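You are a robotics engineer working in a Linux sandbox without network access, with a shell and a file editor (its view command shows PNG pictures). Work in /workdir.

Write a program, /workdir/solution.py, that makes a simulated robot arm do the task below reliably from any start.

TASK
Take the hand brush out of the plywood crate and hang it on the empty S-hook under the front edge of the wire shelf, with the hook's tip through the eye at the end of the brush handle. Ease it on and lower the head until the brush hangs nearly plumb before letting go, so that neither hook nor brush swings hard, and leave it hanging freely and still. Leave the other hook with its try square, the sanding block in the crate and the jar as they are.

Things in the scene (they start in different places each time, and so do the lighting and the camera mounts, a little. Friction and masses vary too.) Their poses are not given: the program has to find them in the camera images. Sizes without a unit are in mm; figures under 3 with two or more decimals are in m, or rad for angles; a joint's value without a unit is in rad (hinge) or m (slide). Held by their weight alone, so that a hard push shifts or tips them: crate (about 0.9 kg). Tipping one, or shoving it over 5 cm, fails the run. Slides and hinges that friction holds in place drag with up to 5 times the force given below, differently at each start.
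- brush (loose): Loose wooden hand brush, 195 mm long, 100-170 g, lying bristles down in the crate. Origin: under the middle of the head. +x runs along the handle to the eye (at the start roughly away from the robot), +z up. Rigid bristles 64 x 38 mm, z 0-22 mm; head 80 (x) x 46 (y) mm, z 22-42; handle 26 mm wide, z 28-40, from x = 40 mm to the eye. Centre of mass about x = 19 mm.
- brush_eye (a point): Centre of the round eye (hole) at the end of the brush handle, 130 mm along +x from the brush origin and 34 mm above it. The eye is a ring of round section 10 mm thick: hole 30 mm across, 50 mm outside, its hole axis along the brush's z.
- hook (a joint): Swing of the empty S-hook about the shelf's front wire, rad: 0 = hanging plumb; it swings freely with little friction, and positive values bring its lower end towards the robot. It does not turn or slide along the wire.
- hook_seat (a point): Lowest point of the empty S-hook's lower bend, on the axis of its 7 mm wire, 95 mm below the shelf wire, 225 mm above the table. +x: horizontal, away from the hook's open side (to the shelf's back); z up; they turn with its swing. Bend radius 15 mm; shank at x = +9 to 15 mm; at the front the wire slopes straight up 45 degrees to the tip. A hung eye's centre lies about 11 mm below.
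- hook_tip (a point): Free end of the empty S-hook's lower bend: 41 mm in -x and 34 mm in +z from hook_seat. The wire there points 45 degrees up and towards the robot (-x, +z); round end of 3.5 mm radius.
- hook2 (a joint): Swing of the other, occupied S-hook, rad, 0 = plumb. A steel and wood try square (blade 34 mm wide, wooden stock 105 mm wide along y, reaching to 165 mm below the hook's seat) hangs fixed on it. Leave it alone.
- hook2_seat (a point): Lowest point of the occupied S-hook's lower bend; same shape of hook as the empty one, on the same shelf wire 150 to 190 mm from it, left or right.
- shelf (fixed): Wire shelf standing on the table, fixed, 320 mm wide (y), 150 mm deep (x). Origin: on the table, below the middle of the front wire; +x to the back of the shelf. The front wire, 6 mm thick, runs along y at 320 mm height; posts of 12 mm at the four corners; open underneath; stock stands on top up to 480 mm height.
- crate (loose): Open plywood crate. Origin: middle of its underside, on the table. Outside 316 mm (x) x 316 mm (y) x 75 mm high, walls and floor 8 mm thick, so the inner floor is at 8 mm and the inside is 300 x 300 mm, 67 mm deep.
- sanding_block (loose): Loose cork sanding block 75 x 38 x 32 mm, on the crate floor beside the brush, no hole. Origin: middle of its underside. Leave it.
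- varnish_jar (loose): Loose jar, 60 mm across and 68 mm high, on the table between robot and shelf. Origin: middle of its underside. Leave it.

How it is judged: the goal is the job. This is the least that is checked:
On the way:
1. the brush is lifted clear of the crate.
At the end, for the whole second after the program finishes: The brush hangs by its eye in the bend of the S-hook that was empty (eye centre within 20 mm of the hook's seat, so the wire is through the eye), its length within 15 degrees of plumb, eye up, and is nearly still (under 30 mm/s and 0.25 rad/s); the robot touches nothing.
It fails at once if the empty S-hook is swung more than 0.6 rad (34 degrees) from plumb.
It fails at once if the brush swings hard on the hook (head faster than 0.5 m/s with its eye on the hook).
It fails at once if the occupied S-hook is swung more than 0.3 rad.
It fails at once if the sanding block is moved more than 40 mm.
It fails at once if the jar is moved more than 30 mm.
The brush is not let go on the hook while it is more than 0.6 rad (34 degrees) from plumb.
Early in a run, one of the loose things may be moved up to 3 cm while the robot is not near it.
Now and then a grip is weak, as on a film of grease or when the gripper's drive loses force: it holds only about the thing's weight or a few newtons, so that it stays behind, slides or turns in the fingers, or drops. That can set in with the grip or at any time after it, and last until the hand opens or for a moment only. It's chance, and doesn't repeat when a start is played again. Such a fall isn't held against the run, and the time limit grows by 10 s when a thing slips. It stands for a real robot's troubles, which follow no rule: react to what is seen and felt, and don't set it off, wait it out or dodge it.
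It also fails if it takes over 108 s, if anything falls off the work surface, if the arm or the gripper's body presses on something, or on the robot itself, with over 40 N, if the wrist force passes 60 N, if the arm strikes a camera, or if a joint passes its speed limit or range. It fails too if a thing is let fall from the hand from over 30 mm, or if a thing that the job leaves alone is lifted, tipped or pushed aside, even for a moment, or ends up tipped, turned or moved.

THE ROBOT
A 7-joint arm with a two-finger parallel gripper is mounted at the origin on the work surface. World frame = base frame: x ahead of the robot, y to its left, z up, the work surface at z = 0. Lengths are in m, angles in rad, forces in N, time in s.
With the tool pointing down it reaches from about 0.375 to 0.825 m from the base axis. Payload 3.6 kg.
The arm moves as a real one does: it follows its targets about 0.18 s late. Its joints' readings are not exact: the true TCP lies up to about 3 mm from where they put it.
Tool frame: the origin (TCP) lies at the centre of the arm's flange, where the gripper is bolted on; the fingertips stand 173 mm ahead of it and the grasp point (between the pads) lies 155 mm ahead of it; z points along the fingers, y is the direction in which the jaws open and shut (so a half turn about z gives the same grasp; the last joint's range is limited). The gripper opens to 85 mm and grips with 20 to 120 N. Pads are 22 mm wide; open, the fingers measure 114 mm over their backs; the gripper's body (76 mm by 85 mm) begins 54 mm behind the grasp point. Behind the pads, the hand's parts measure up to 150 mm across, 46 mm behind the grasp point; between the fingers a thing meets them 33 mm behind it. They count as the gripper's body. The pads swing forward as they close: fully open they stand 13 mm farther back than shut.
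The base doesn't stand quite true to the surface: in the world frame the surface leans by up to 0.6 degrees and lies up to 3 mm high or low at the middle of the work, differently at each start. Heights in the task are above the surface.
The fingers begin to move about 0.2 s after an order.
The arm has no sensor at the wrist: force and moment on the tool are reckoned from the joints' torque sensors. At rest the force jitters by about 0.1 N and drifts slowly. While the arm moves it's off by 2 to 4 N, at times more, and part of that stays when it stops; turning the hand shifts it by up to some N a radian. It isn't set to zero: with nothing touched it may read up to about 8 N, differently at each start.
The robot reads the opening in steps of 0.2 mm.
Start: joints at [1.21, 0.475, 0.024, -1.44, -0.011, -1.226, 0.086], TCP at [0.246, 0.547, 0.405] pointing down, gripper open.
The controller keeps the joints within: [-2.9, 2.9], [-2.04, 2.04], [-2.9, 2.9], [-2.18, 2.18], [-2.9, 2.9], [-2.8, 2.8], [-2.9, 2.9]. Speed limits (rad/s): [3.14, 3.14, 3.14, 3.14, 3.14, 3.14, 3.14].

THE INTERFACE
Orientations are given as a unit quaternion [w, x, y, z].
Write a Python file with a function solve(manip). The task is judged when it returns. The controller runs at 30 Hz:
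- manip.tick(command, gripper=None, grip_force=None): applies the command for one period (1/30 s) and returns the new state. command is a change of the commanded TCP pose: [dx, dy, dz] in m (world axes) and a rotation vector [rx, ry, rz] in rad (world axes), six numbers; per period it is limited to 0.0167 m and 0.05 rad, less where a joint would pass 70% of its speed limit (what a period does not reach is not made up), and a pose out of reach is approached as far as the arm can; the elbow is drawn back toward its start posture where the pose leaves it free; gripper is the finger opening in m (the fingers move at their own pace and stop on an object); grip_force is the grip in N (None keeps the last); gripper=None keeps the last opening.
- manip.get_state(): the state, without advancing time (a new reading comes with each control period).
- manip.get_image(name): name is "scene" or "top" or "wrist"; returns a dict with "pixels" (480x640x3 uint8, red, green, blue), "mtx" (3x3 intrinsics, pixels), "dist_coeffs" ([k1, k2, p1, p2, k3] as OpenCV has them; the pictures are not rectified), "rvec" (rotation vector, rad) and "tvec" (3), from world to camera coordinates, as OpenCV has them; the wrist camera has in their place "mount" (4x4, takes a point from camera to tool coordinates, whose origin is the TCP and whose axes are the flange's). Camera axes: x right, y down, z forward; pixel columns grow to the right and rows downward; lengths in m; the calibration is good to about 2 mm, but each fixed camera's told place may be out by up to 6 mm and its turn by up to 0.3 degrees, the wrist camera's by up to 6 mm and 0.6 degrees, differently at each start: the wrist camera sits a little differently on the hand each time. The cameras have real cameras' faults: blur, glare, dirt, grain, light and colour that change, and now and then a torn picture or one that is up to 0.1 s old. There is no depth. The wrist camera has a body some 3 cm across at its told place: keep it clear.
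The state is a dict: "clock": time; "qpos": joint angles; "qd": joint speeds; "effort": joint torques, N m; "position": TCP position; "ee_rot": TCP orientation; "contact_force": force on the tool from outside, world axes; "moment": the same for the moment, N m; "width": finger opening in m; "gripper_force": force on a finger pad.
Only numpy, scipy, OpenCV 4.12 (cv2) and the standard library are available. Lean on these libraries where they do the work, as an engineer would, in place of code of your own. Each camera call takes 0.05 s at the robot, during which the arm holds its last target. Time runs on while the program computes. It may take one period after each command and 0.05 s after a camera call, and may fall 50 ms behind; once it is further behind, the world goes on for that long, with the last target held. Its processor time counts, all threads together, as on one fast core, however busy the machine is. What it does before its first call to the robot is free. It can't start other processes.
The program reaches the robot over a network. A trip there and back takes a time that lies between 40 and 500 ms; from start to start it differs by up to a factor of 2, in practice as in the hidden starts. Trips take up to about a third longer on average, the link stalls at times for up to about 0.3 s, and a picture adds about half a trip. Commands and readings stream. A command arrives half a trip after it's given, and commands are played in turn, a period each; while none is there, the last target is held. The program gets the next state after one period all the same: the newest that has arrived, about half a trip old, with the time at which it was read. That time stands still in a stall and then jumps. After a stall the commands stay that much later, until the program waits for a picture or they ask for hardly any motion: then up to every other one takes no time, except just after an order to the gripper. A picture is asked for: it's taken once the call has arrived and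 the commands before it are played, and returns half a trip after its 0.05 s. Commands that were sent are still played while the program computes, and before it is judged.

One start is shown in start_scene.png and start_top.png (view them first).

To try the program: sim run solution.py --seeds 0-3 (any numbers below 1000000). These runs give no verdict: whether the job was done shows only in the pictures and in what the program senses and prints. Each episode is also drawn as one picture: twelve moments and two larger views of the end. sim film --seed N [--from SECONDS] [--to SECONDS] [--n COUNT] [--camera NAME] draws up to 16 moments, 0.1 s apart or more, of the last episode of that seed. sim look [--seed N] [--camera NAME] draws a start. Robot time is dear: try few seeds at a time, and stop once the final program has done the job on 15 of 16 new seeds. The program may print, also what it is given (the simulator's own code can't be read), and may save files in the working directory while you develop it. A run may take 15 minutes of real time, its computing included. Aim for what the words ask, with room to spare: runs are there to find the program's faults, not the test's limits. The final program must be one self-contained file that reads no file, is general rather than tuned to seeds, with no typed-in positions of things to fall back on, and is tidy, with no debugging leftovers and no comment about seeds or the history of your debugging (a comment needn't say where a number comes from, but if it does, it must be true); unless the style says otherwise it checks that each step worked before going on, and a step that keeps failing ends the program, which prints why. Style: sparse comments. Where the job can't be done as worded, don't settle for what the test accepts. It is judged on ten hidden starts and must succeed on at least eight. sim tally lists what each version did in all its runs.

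View /workdir/start_scene.png

View /workdir/start_top.png

```bash
cd /workdir; ls -la; sim --help; sim run --help; sim look --help; sim film --help; nproc; python3 -V
```

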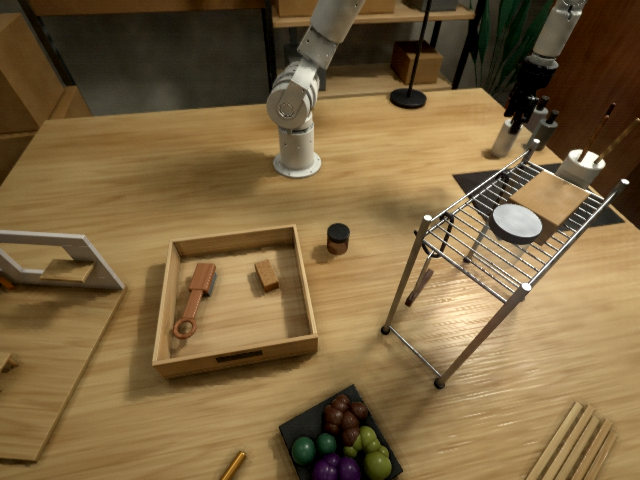

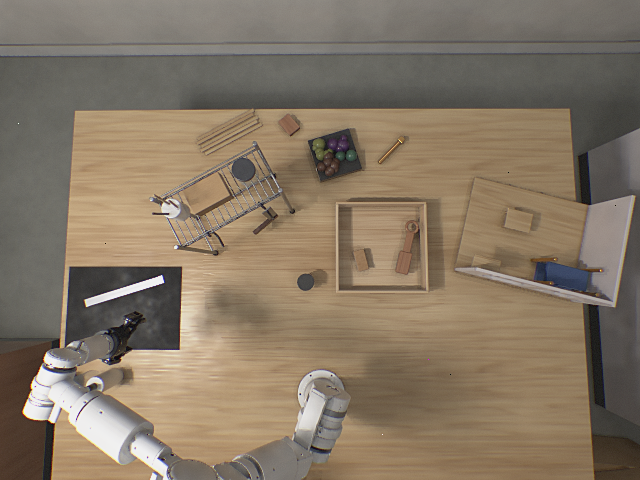

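```text
total 884
drwxr-xr-x  3 agent agent   4096 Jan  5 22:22 .
drwxr-xr-x 23 root  root    4096 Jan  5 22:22 ..
drwxr-xr-x  2 agent agent   4096 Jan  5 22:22 pics
-rw-r--r--  1 agent agent 452594 Jan  1  1970 start_scene.png
-rw-r--r--  1 agent agent 434331 Jan  1  1970 start_top.png
usage: sim [-h] {run,look,film,tally} ...

positional arguments:
  {run,look,film,tally}

options:
  -h, --help            show this help message and exit
usage: sim run [-h] [--seeds SEEDS] [--film] program

positional arguments:
  program

options:
  -h, --help     show this help message and exit
  --seeds SEEDS
  --film
usage: sim look [-h] [--seed SEED] [--camera CAMERA]

options:
  -h, --help       show this help message and exit
  --seed SEED
  --camera CAMERA
usage: sim film [-h] [--seed SEED] [--from START] [--to STOP] [--n N]
                [--camera CAMERA]

options:
  -h, --help       show this help message and exit
  --seed SEED
  --from START
  --to STOP
  --n N
  --camera CAMERA
4
Python 3.13.15
```

```bash
cd /workdir; for s in 0 1 2 3 4 5; do for c in scene top; do sim look --seed $s --camera $c; done; done; sim look --seed 0 --camera wrist; ls pics; sim tally; python3 -c "import matplotlib" ; pip list 2>/dev/null
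```

```text
picture: /workdir/pics/look_1.png
picture: /workdir/pics/look_2.png
picture: /workdir/pics/look_3.png
picture: /workdir/pics/look_4.png
picture: /workdir/pics/look_5.png
picture: /workdir/pics/look_6.png
picture: /workdir/pics/look_7.png
picture: /workdir/pics/look_8.png
picture: /workdir/pics/look_9.png
picture: /workdir/pics/look_10.png
picture: /workdir/pics/look_11.png
picture: /workdir/pics/look_12.png
picture: /workdir/pics/look_13.png
look_1.png
look_10.png
look_11.png
look_12.png
look_13.png
look_2.png
look_3.png
look_4.png
look_5.png
look_6.png
look_7.png
look_8.png
look_9.png
no runs yet
Traceback (most recent call last):
  File "<string>", line 1, in <module>
    import matplotlib
ModuleNotFoundError: No module named 'matplotlib'
```

```bash
cd /workdir; python3 -c "
import cv2,numpy as np
I=[cv2.imread(f'pics/look_{i}.png') for i in range(1,14)]
print([i.shape for i in I])
cv2.imwrite('pics/a.png',np.vstack([np.hstack(I[0:6:2]),np.hstack(I[1:6:2])]))
cv2.imwrite('pics/b.png',np.vstack([np.hstack(I[6:12:2]),np.hstack(I[7:12:2])]))
"
```

View /workdir/pics/a.png

View /workdir/pics/b.png

View /workdir/pics/look_13.png

```text
[(480, 640, 3), (480, 640, 3), (480, 640, 3), (480, 640, 3), (480, 640, 3), (480, 640, 3), (480, 640, 3), (480, 640, 3), (480, 640, 3), (480, 640, 3), (480, 640, 3), (480, 640, 3), (480, 640, 3)]
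```

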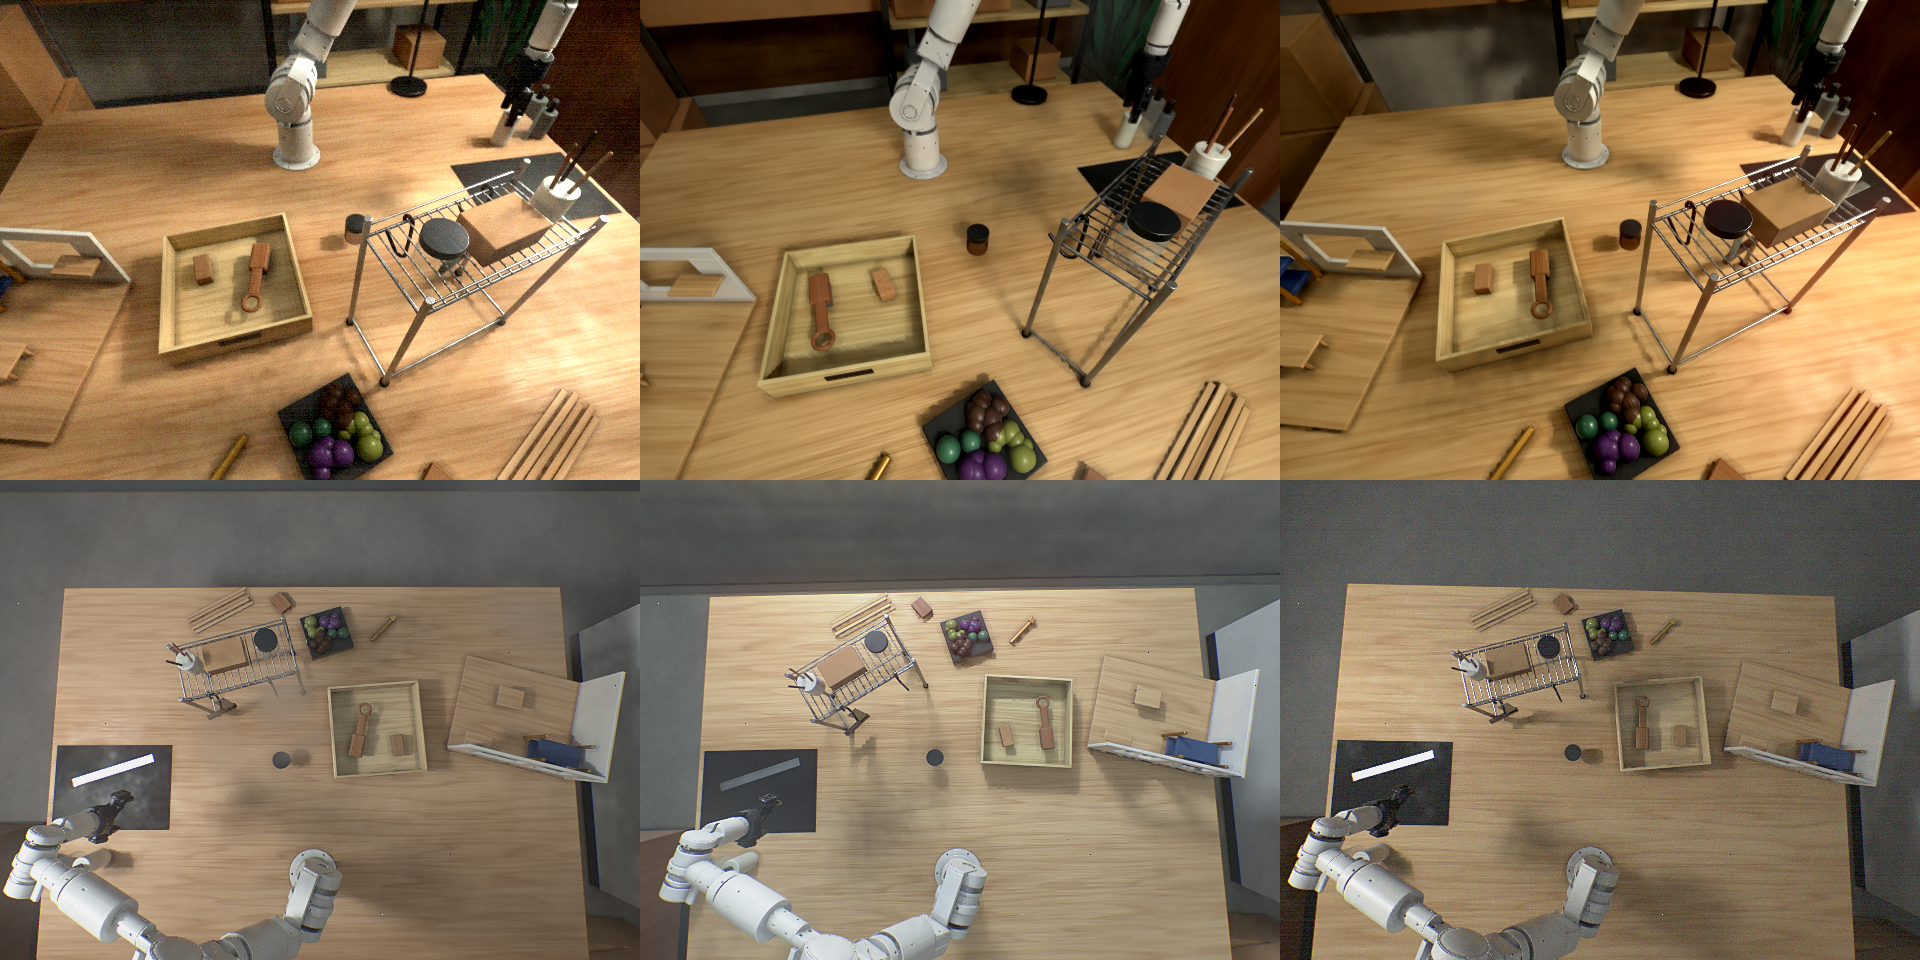

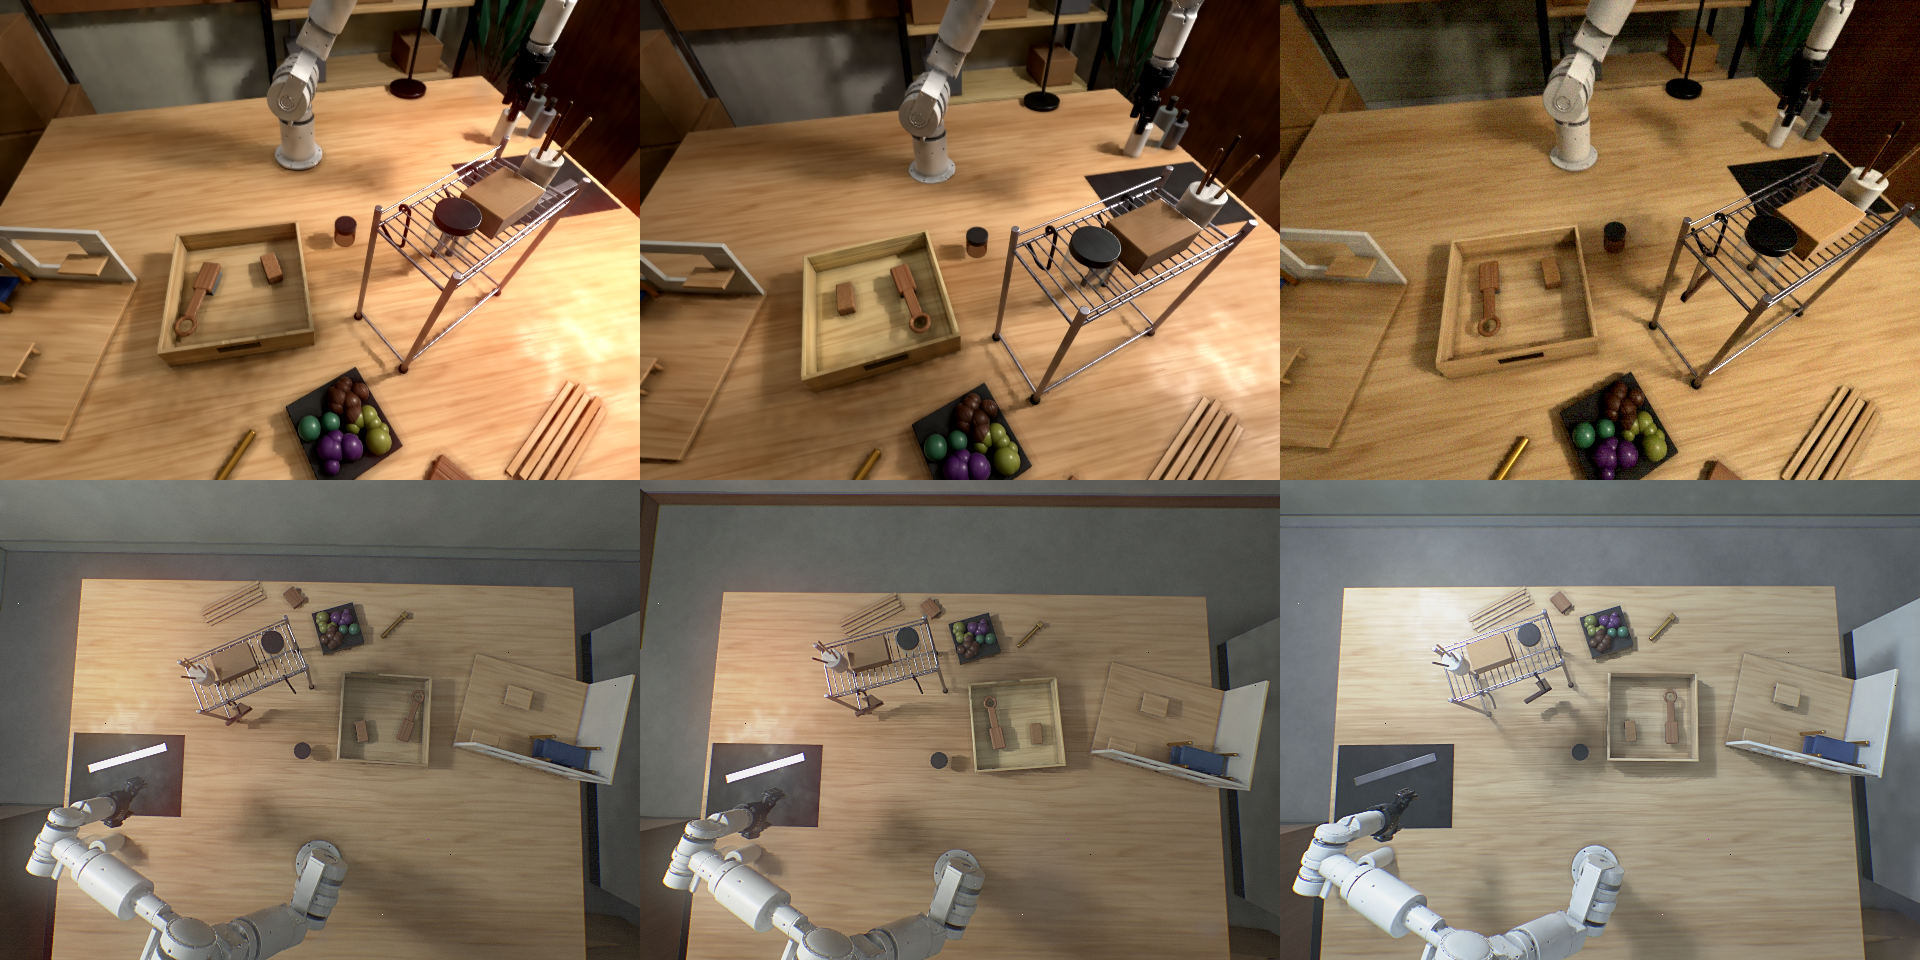

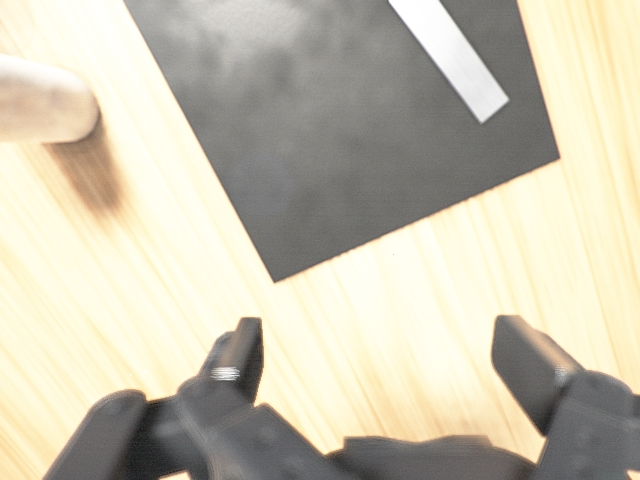

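```bash
mkdir -p /workdir/dev /workdir/data; cd /workdir; cat > dev/probe0.py <<'E'
import numpy as np, pickle, time, os
from scipy.spatial.transform import Rotation as Rot
def solve(m):
    out={'st':[], 'im':[]}
    s=m.get_state(); print(s)
    for n in ['scene','top','wrist']:
        im=m.get_image(n); out['im'].append((n,im,m.get_state()))
        print(n,{k:v for k,v in im.items() if k!='pixels'}, m.get_state()['clock'])
    q=s['ee_rot']; R=Rot.from_quat([*q[1:],q[0]]); print(R.as_matrix())
    def go(d,n):
        for i in range(n):
            w=(1-np.cos(2*np.pi*(i+.5)/n))/n
            out['st'].append(m.tick(np.array(d)*w))
        for i in range(15): out['st'].append(m.tick(np.zeros(6)))
        im=m.get_image('wrist'); s=m.get_state(); out['im'].append(('wrist',im,s)); print(s['clock'],s['position'],s['qpos'])
    go([0,-.1,.1,0,0,0],30)
    go([0,0,0,0,0,-.6],30)
    go([0,0,0,.4,0,0],30)
    go([0,0,0,0,-.5,0],30)
    pickle.dump(out,open('/workdir/data/p0.pkl','wb'))
E
time sim run dev/probe0.py --seeds 0
```

```text
seed 0: ran (11.47 s)
  peaks (forces smoothed over 0.04 s; joint_speed as a share of its limit): {'wrist_N': 0.92, 'joint_speed': 0.37}
  printed:
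    {'clock': 0.0, 'qpos': array([ 1.20853618,  0.47555097,  0.02653062, -1.44377346, -0.00818041,
           -1.2239966 ,  0.08458888]), 'qd': array([-0.00126686, -0.00095938, -0.00103301,  0.00012775,  0.00028275,
            0.00210715,  0.00068284]), 'effort': array([  0.72399923, -49.7172473 ,  -1.78937861,  13.52297754,
            -0.85911302,  -0.42210656,  -0.08661281]), 'position': array([0.24443923, 0.54732773, 0.40302753]), 'ee_rot': array([-0.0012823 ,  0.8389887 ,  0.54414372, -0.0019825 ]), 'contact_force': array([ 1.77540901,  1.12450075, -1.73759591]), 'moment': array([ 0.13612675, -0.36826405, -0.09938476]), 'gripper_force': 0.0, 'width': 0.08543999999999999}
    scene {'mtx': array([[330.26666667,   0.        , 319.5       ],
           [  0.        , 330.26666667, 239.5       ],
           [  0.        ,   0.        ,   1.        ]]), 'dist_coeffs': array([-0.0033,  0.0014,  0.    ,  0.    ,  0.    ]), 'rvec': array([ 1.96811706,  1.63657531, -0.56158398]), 'tvec': array([-0.08295667, -0.28779025,  1.17091125])} 0.3917
    top {'mtx': array([[366.18,   0.  , 321.49],
           [  0.  , 366.23, 235.12],
           [  0.  ,   0.  ,   1.  ]]), 'dist_coeffs': array([-0.03299,  0.0374 ,  0.00034, -0.00014, -0.01302]), 'rvec': array([ 2.15690404, -2.17320779,  0.11221522]), 'tvec': array([-0.02639361,  0.55740896,  1.2808541 ])} 0.95
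    wrist {'mtx': array([[387.35,   0.  , 329.25],
           [  0.  , 386.82, 243.15],
           [  0.  ,   0.  ,   1.  ]]), 'dist_coeffs': array([-0.05678,  0.06827, -0.00022,  0.00083, -0.02181]), 'mount': array([[-4.33145910e-04, -9.61122491e-01, -2.76122021e-01,
             7.06714524e-02],
           [ 9.99999884e-01, -3.58150120e-04, -3.22030544e-04,
            -1.58294736e-02],
           [ 2.10617664e-04, -2.76122128e-01,  9.61122534e-01,
             3.16125437e-02],
           [ 0.00000000e+00,  0.00000000e+00,  0.00000000e+00,
             1.00000000e+00]])} 1.5583
    [[ 4.07807374e-01  9.13055775e-01 -4.72210878e-03]
     [ 9.13065943e-01 -4.07811946e-01 -5.86455732e-06]
     [-1.93108704e-03 -4.30920510e-03 -9.99988851e-01]]
    3.6667 [0.24566523 0.44739361 0.50460025] [ 1.17370034  0.25022661 -0.0198452  -1.50830608  0.00495884 -1.38349685
      0.00498299]
    5.7417 [0.24523742 0.4476111  0.50458223] [ 1.22054931  0.26081472 -0.07989813 -1.49754894  0.02150665 -1.38424222
      0.59040883]
    7.85 [0.24559996 0.44745966 0.50467152] [ 1.15426833  0.16417584 -0.05571763 -1.61688521  0.22085478 -1.01111862
      0.46753061]
    9.9917 [0.24554872 0.44709955 0.50510444] [ 1.36868704  0.12739903 -0.1555425  -1.79399376 -0.41996296 -0.69744838
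      0.82078933]
seed 0 drawn, picture: /workdir/pics/film_1_0.png
1 run

real	0m10.869s
user	0m0.027s
sys	0m0.000s
```

```bash
cd /workdir; cat > dev/fitk.py <<'E'
import numpy as np,pickle,itertools
from scipy.spatial.transform import Rotation as Rot
d=pickle.load(open('data/p0.pkl','rb'))
S=d['st']
Q=np.array([s['qpos'] for s in S]);P=np.array([s['position'] for s in S]);R=Rot.from_quat([np.roll(s['ee_rot'],-1) for s in S])
res=[]
for sg in itertools.product([1,-1],repeat=6):
    sg=(1,)+sg
    Rs=[];r=Rot.identity(len(Q))
    for i,a in enumerate('zyzyzyz'):
        r=r*Rot.from_euler(a,(sg[i]*Q[:,i])[:,None]);Rs.append(r)
    e=r.inv()*R
    res.append(((e*e.mean().inv()).magnitude().mean(),sg,e.mean().as_rotvec(),Rs))
res.sort(key=lambda x:x[0])
for r in res[:3]:print(r[:3])
Rs=res[0][3]
A=np.stack([np.tile([0,0,1.],(len(Q),1))]+[Rs[i].apply([0,0,1]) for i in (1,3,5)],-1).reshape(-1,4)
x=np.linalg.lstsq(A,P.ravel())[0];print(x,np.abs(A@x-P.ravel()).max())
for s in S[:50:2]:print(s['clock'],s['position'].round(4),s['contact_force'].round(2),s['moment'].round(3))
for n,im,s in d['im'][:2]:
    print(n,-Rot.from_rotvec(im['rvec']).inv().apply(im['tvec']))
E
python3 dev/fitk.py
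```

View /workdir/pics/film_1_0.png

```text
(np.float64(3.6775600463729636e-16), (1, 1, 1, -1, 1, -1, 1), array([ 6.51265094e-18, -3.48741496e-16,  3.14118408e+00]))
(np.float64(0.07546461196941262), (1, 1, -1, -1, 1, -1, 1), array([ 0.03290867,  0.04599863, -3.05850746]))
(np.float64(0.1435362845454545), (1, 1, 1, 1, -1, -1, -1), array([3.13526372, 0.00610157, 0.08917998]))
[0.26388579 0.43527462 0.41145584 0.10366414] 0.05128429385088917
1.5833 [0.2444 0.5473 0.4031] [ 2.23  0.88 -1.61] [ 0.08  -0.419 -0.089]
1.65 [0.2444 0.5473 0.4031] [ 2.18  1.03 -1.7 ] [ 0.091 -0.43  -0.102]
1.7083 [0.2444 0.5473 0.4031] [ 2.18  0.83 -1.61] [ 0.079 -0.424 -0.102]
1.7833 [0.2444 0.5473 0.4031] [ 1.88  0.82 -1.86] [ 0.093 -0.45  -0.098]
1.8583 [0.2444 0.5473 0.4031] [ 2.09  0.6  -1.82] [ 0.084 -0.446 -0.096]
1.9167 [0.2444 0.5473 0.4031] [ 2.33  0.74 -1.73] [ 0.075 -0.46  -0.096]
1.975 [0.2444 0.5473 0.4031] [ 2.32  0.74 -1.79] [ 0.097 -0.46  -0.104]
2.05 [0.2444 0.5473 0.4031] [ 2.43  0.8  -2.09] [ 0.099 -0.485 -0.1  ]
2.125 [0.2444 0.5471 0.4038] [ 1.03  1.66 -4.26] [ 0.133 -0.337 -0.083]
2.175 [0.2443 0.5465 0.4051] [ 1.51  2.52 -4.34] [ 0.296 -0.413 -0.14 ]
2.2583 [0.2441 0.5435 0.4094] [-0.47  2.36 -3.26] [ 0.261 -0.002 -0.042]
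2.3167 [0.2436 0.5392 0.414 ] [ 1.54  1.95 -3.53] [ 0.183 -0.35  -0.091]
2.3833 [0.2429 0.5323 0.4214] [ 0.32  3.64 -4.51] [ 0.462 -0.181 -0.12 ]
2.4583 [0.2431 0.5215 0.4326] [ 1.36  2.51 -3.76] [ 0.289 -0.297 -0.115]
2.525 [0.2436 0.51   0.4442] [ 1.18  2.18 -1.51] [ 0.328 -0.243 -0.111]
2.5833 [0.2438 0.4994 0.4551] [ 2.64  3.12 -3.09] [ 0.428 -0.533 -0.182]
2.6583 [0.244  0.4858 0.4689] [-0.29  1.87 -2.68] [ 0.226 -0.041 -0.057]
2.7167 [0.244  0.4759 0.4788] [ 0.09  3.12 -3.57] [ 0.404 -0.153 -0.111]
2.7917 [0.2439 0.4649 0.4893] [ 0.83  1.64 -1.32] [ 0.244 -0.211 -0.096]
2.8417 [0.2441 0.4595 0.4946] [ 0.51  0.58 -3.1 ] [ 0.046 -0.194 -0.048]
2.9167 [0.2444 0.4537 0.4998] [ 1.83  2.55 -2.67] [ 0.369 -0.413 -0.163]
2.9833 [0.2448 0.4507 0.5023] [ 1.12  2.85 -2.82] [ 0.409 -0.293 -0.145]
3.0583 [0.2451 0.449  0.5035] [ 3.91  2.68 -4.18] [ 0.367 -0.833 -0.233]
3.7333 [0.2457 0.4474 0.5046] [ 1.08  1.89 -3.41] [ 0.203 -0.282 -0.106]
3.8 [0.2457 0.4474 0.5046] [ 0.96  1.73 -3.3 ] [ 0.193 -0.278 -0.096]
scene [ 0.95269385 -0.10363429  0.73645948]
top [ 0.41759482 -0.03418308  1.33282958]
```

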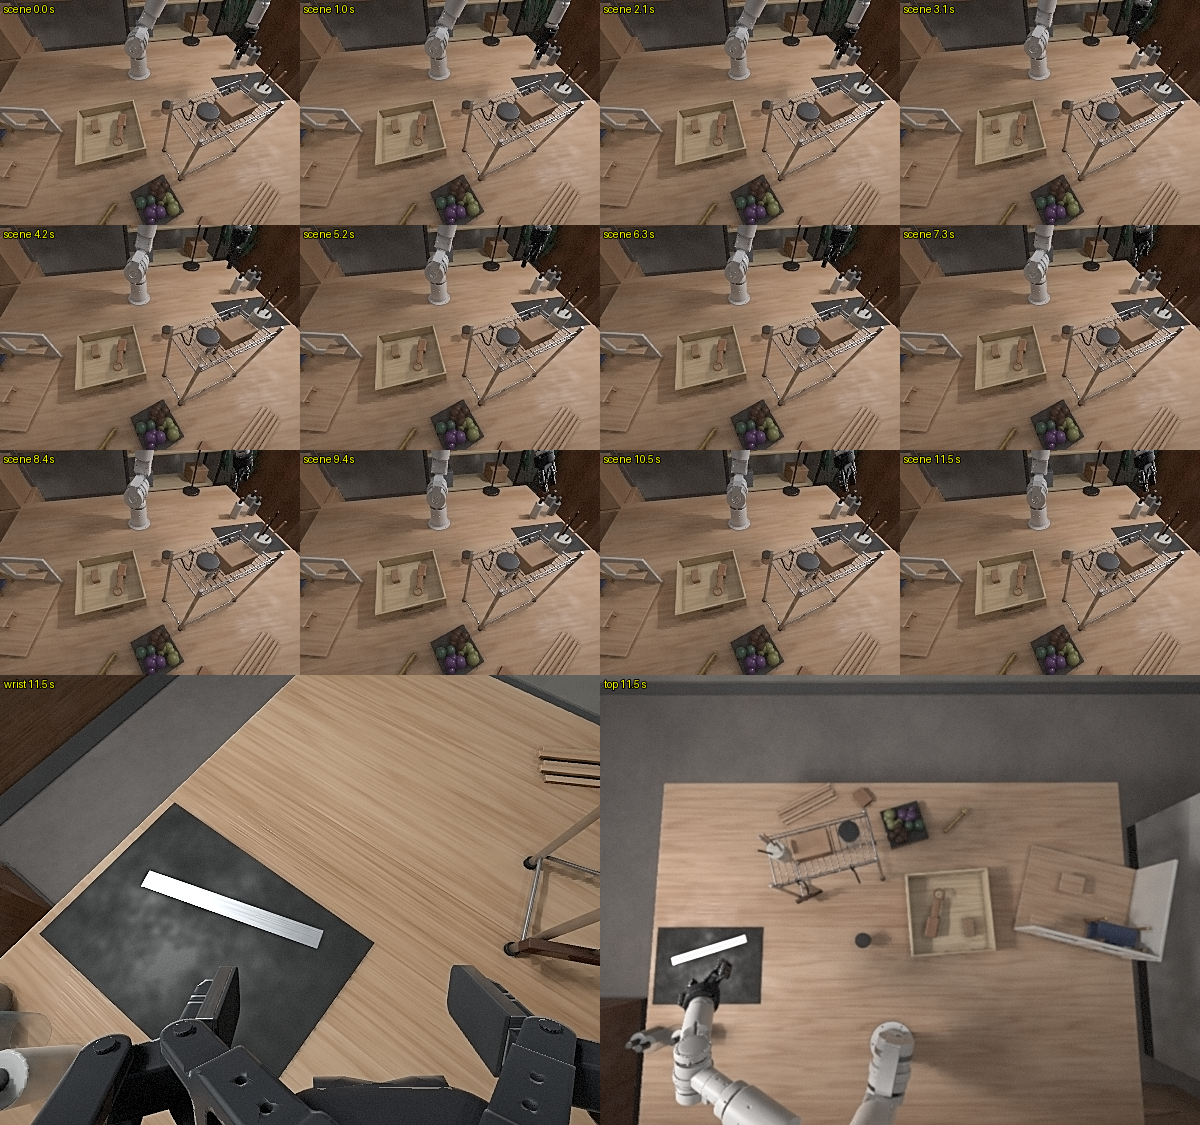

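```bash
cd /workdir; cat >> dev/fitk.py <<'E'
cols=[np.tile([0,0,1.],(len(Q),1))];names=['b']
for i,axs in [(0,'xy'),(1,'xz'),(2,'xy'),(3,'xz'),(4,'xy'),(5,'xz'),(6,'xy')]:
    for a in axs: cols.append(Rs[i].apply(np.eye(3)['xyz'.index(a)]));names.append(f'{i}{a}')
A=np.stack(cols,-1).reshape(-1,len(cols))
x=np.linalg.lstsq(A,P.ravel())[0];print(dict(zip(names,x.round(4))),np.abs(A@x-P.ravel()).max())
E
python3 dev/fitk.py | tail -1
```

```text
{'b': np.float64(0.2478), '0x': np.float64(-0.0), '0y': np.float64(0.0709), '1x': np.float64(0.0), '1z': np.float64(0.4887), '2x': np.float64(-0.0), '2y': np.float64(-0.0607), '3x': np.float64(-0.0), '3z': np.float64(0.396), '4x': np.float64(-0.0), '4y': np.float64(-0.0558), '5x': np.float64(-0.0), '5z': np.float64(0.1431), '6x': np.float64(0.0), '6y': np.float64(0.0)} 1.0824674490095276e-15
```

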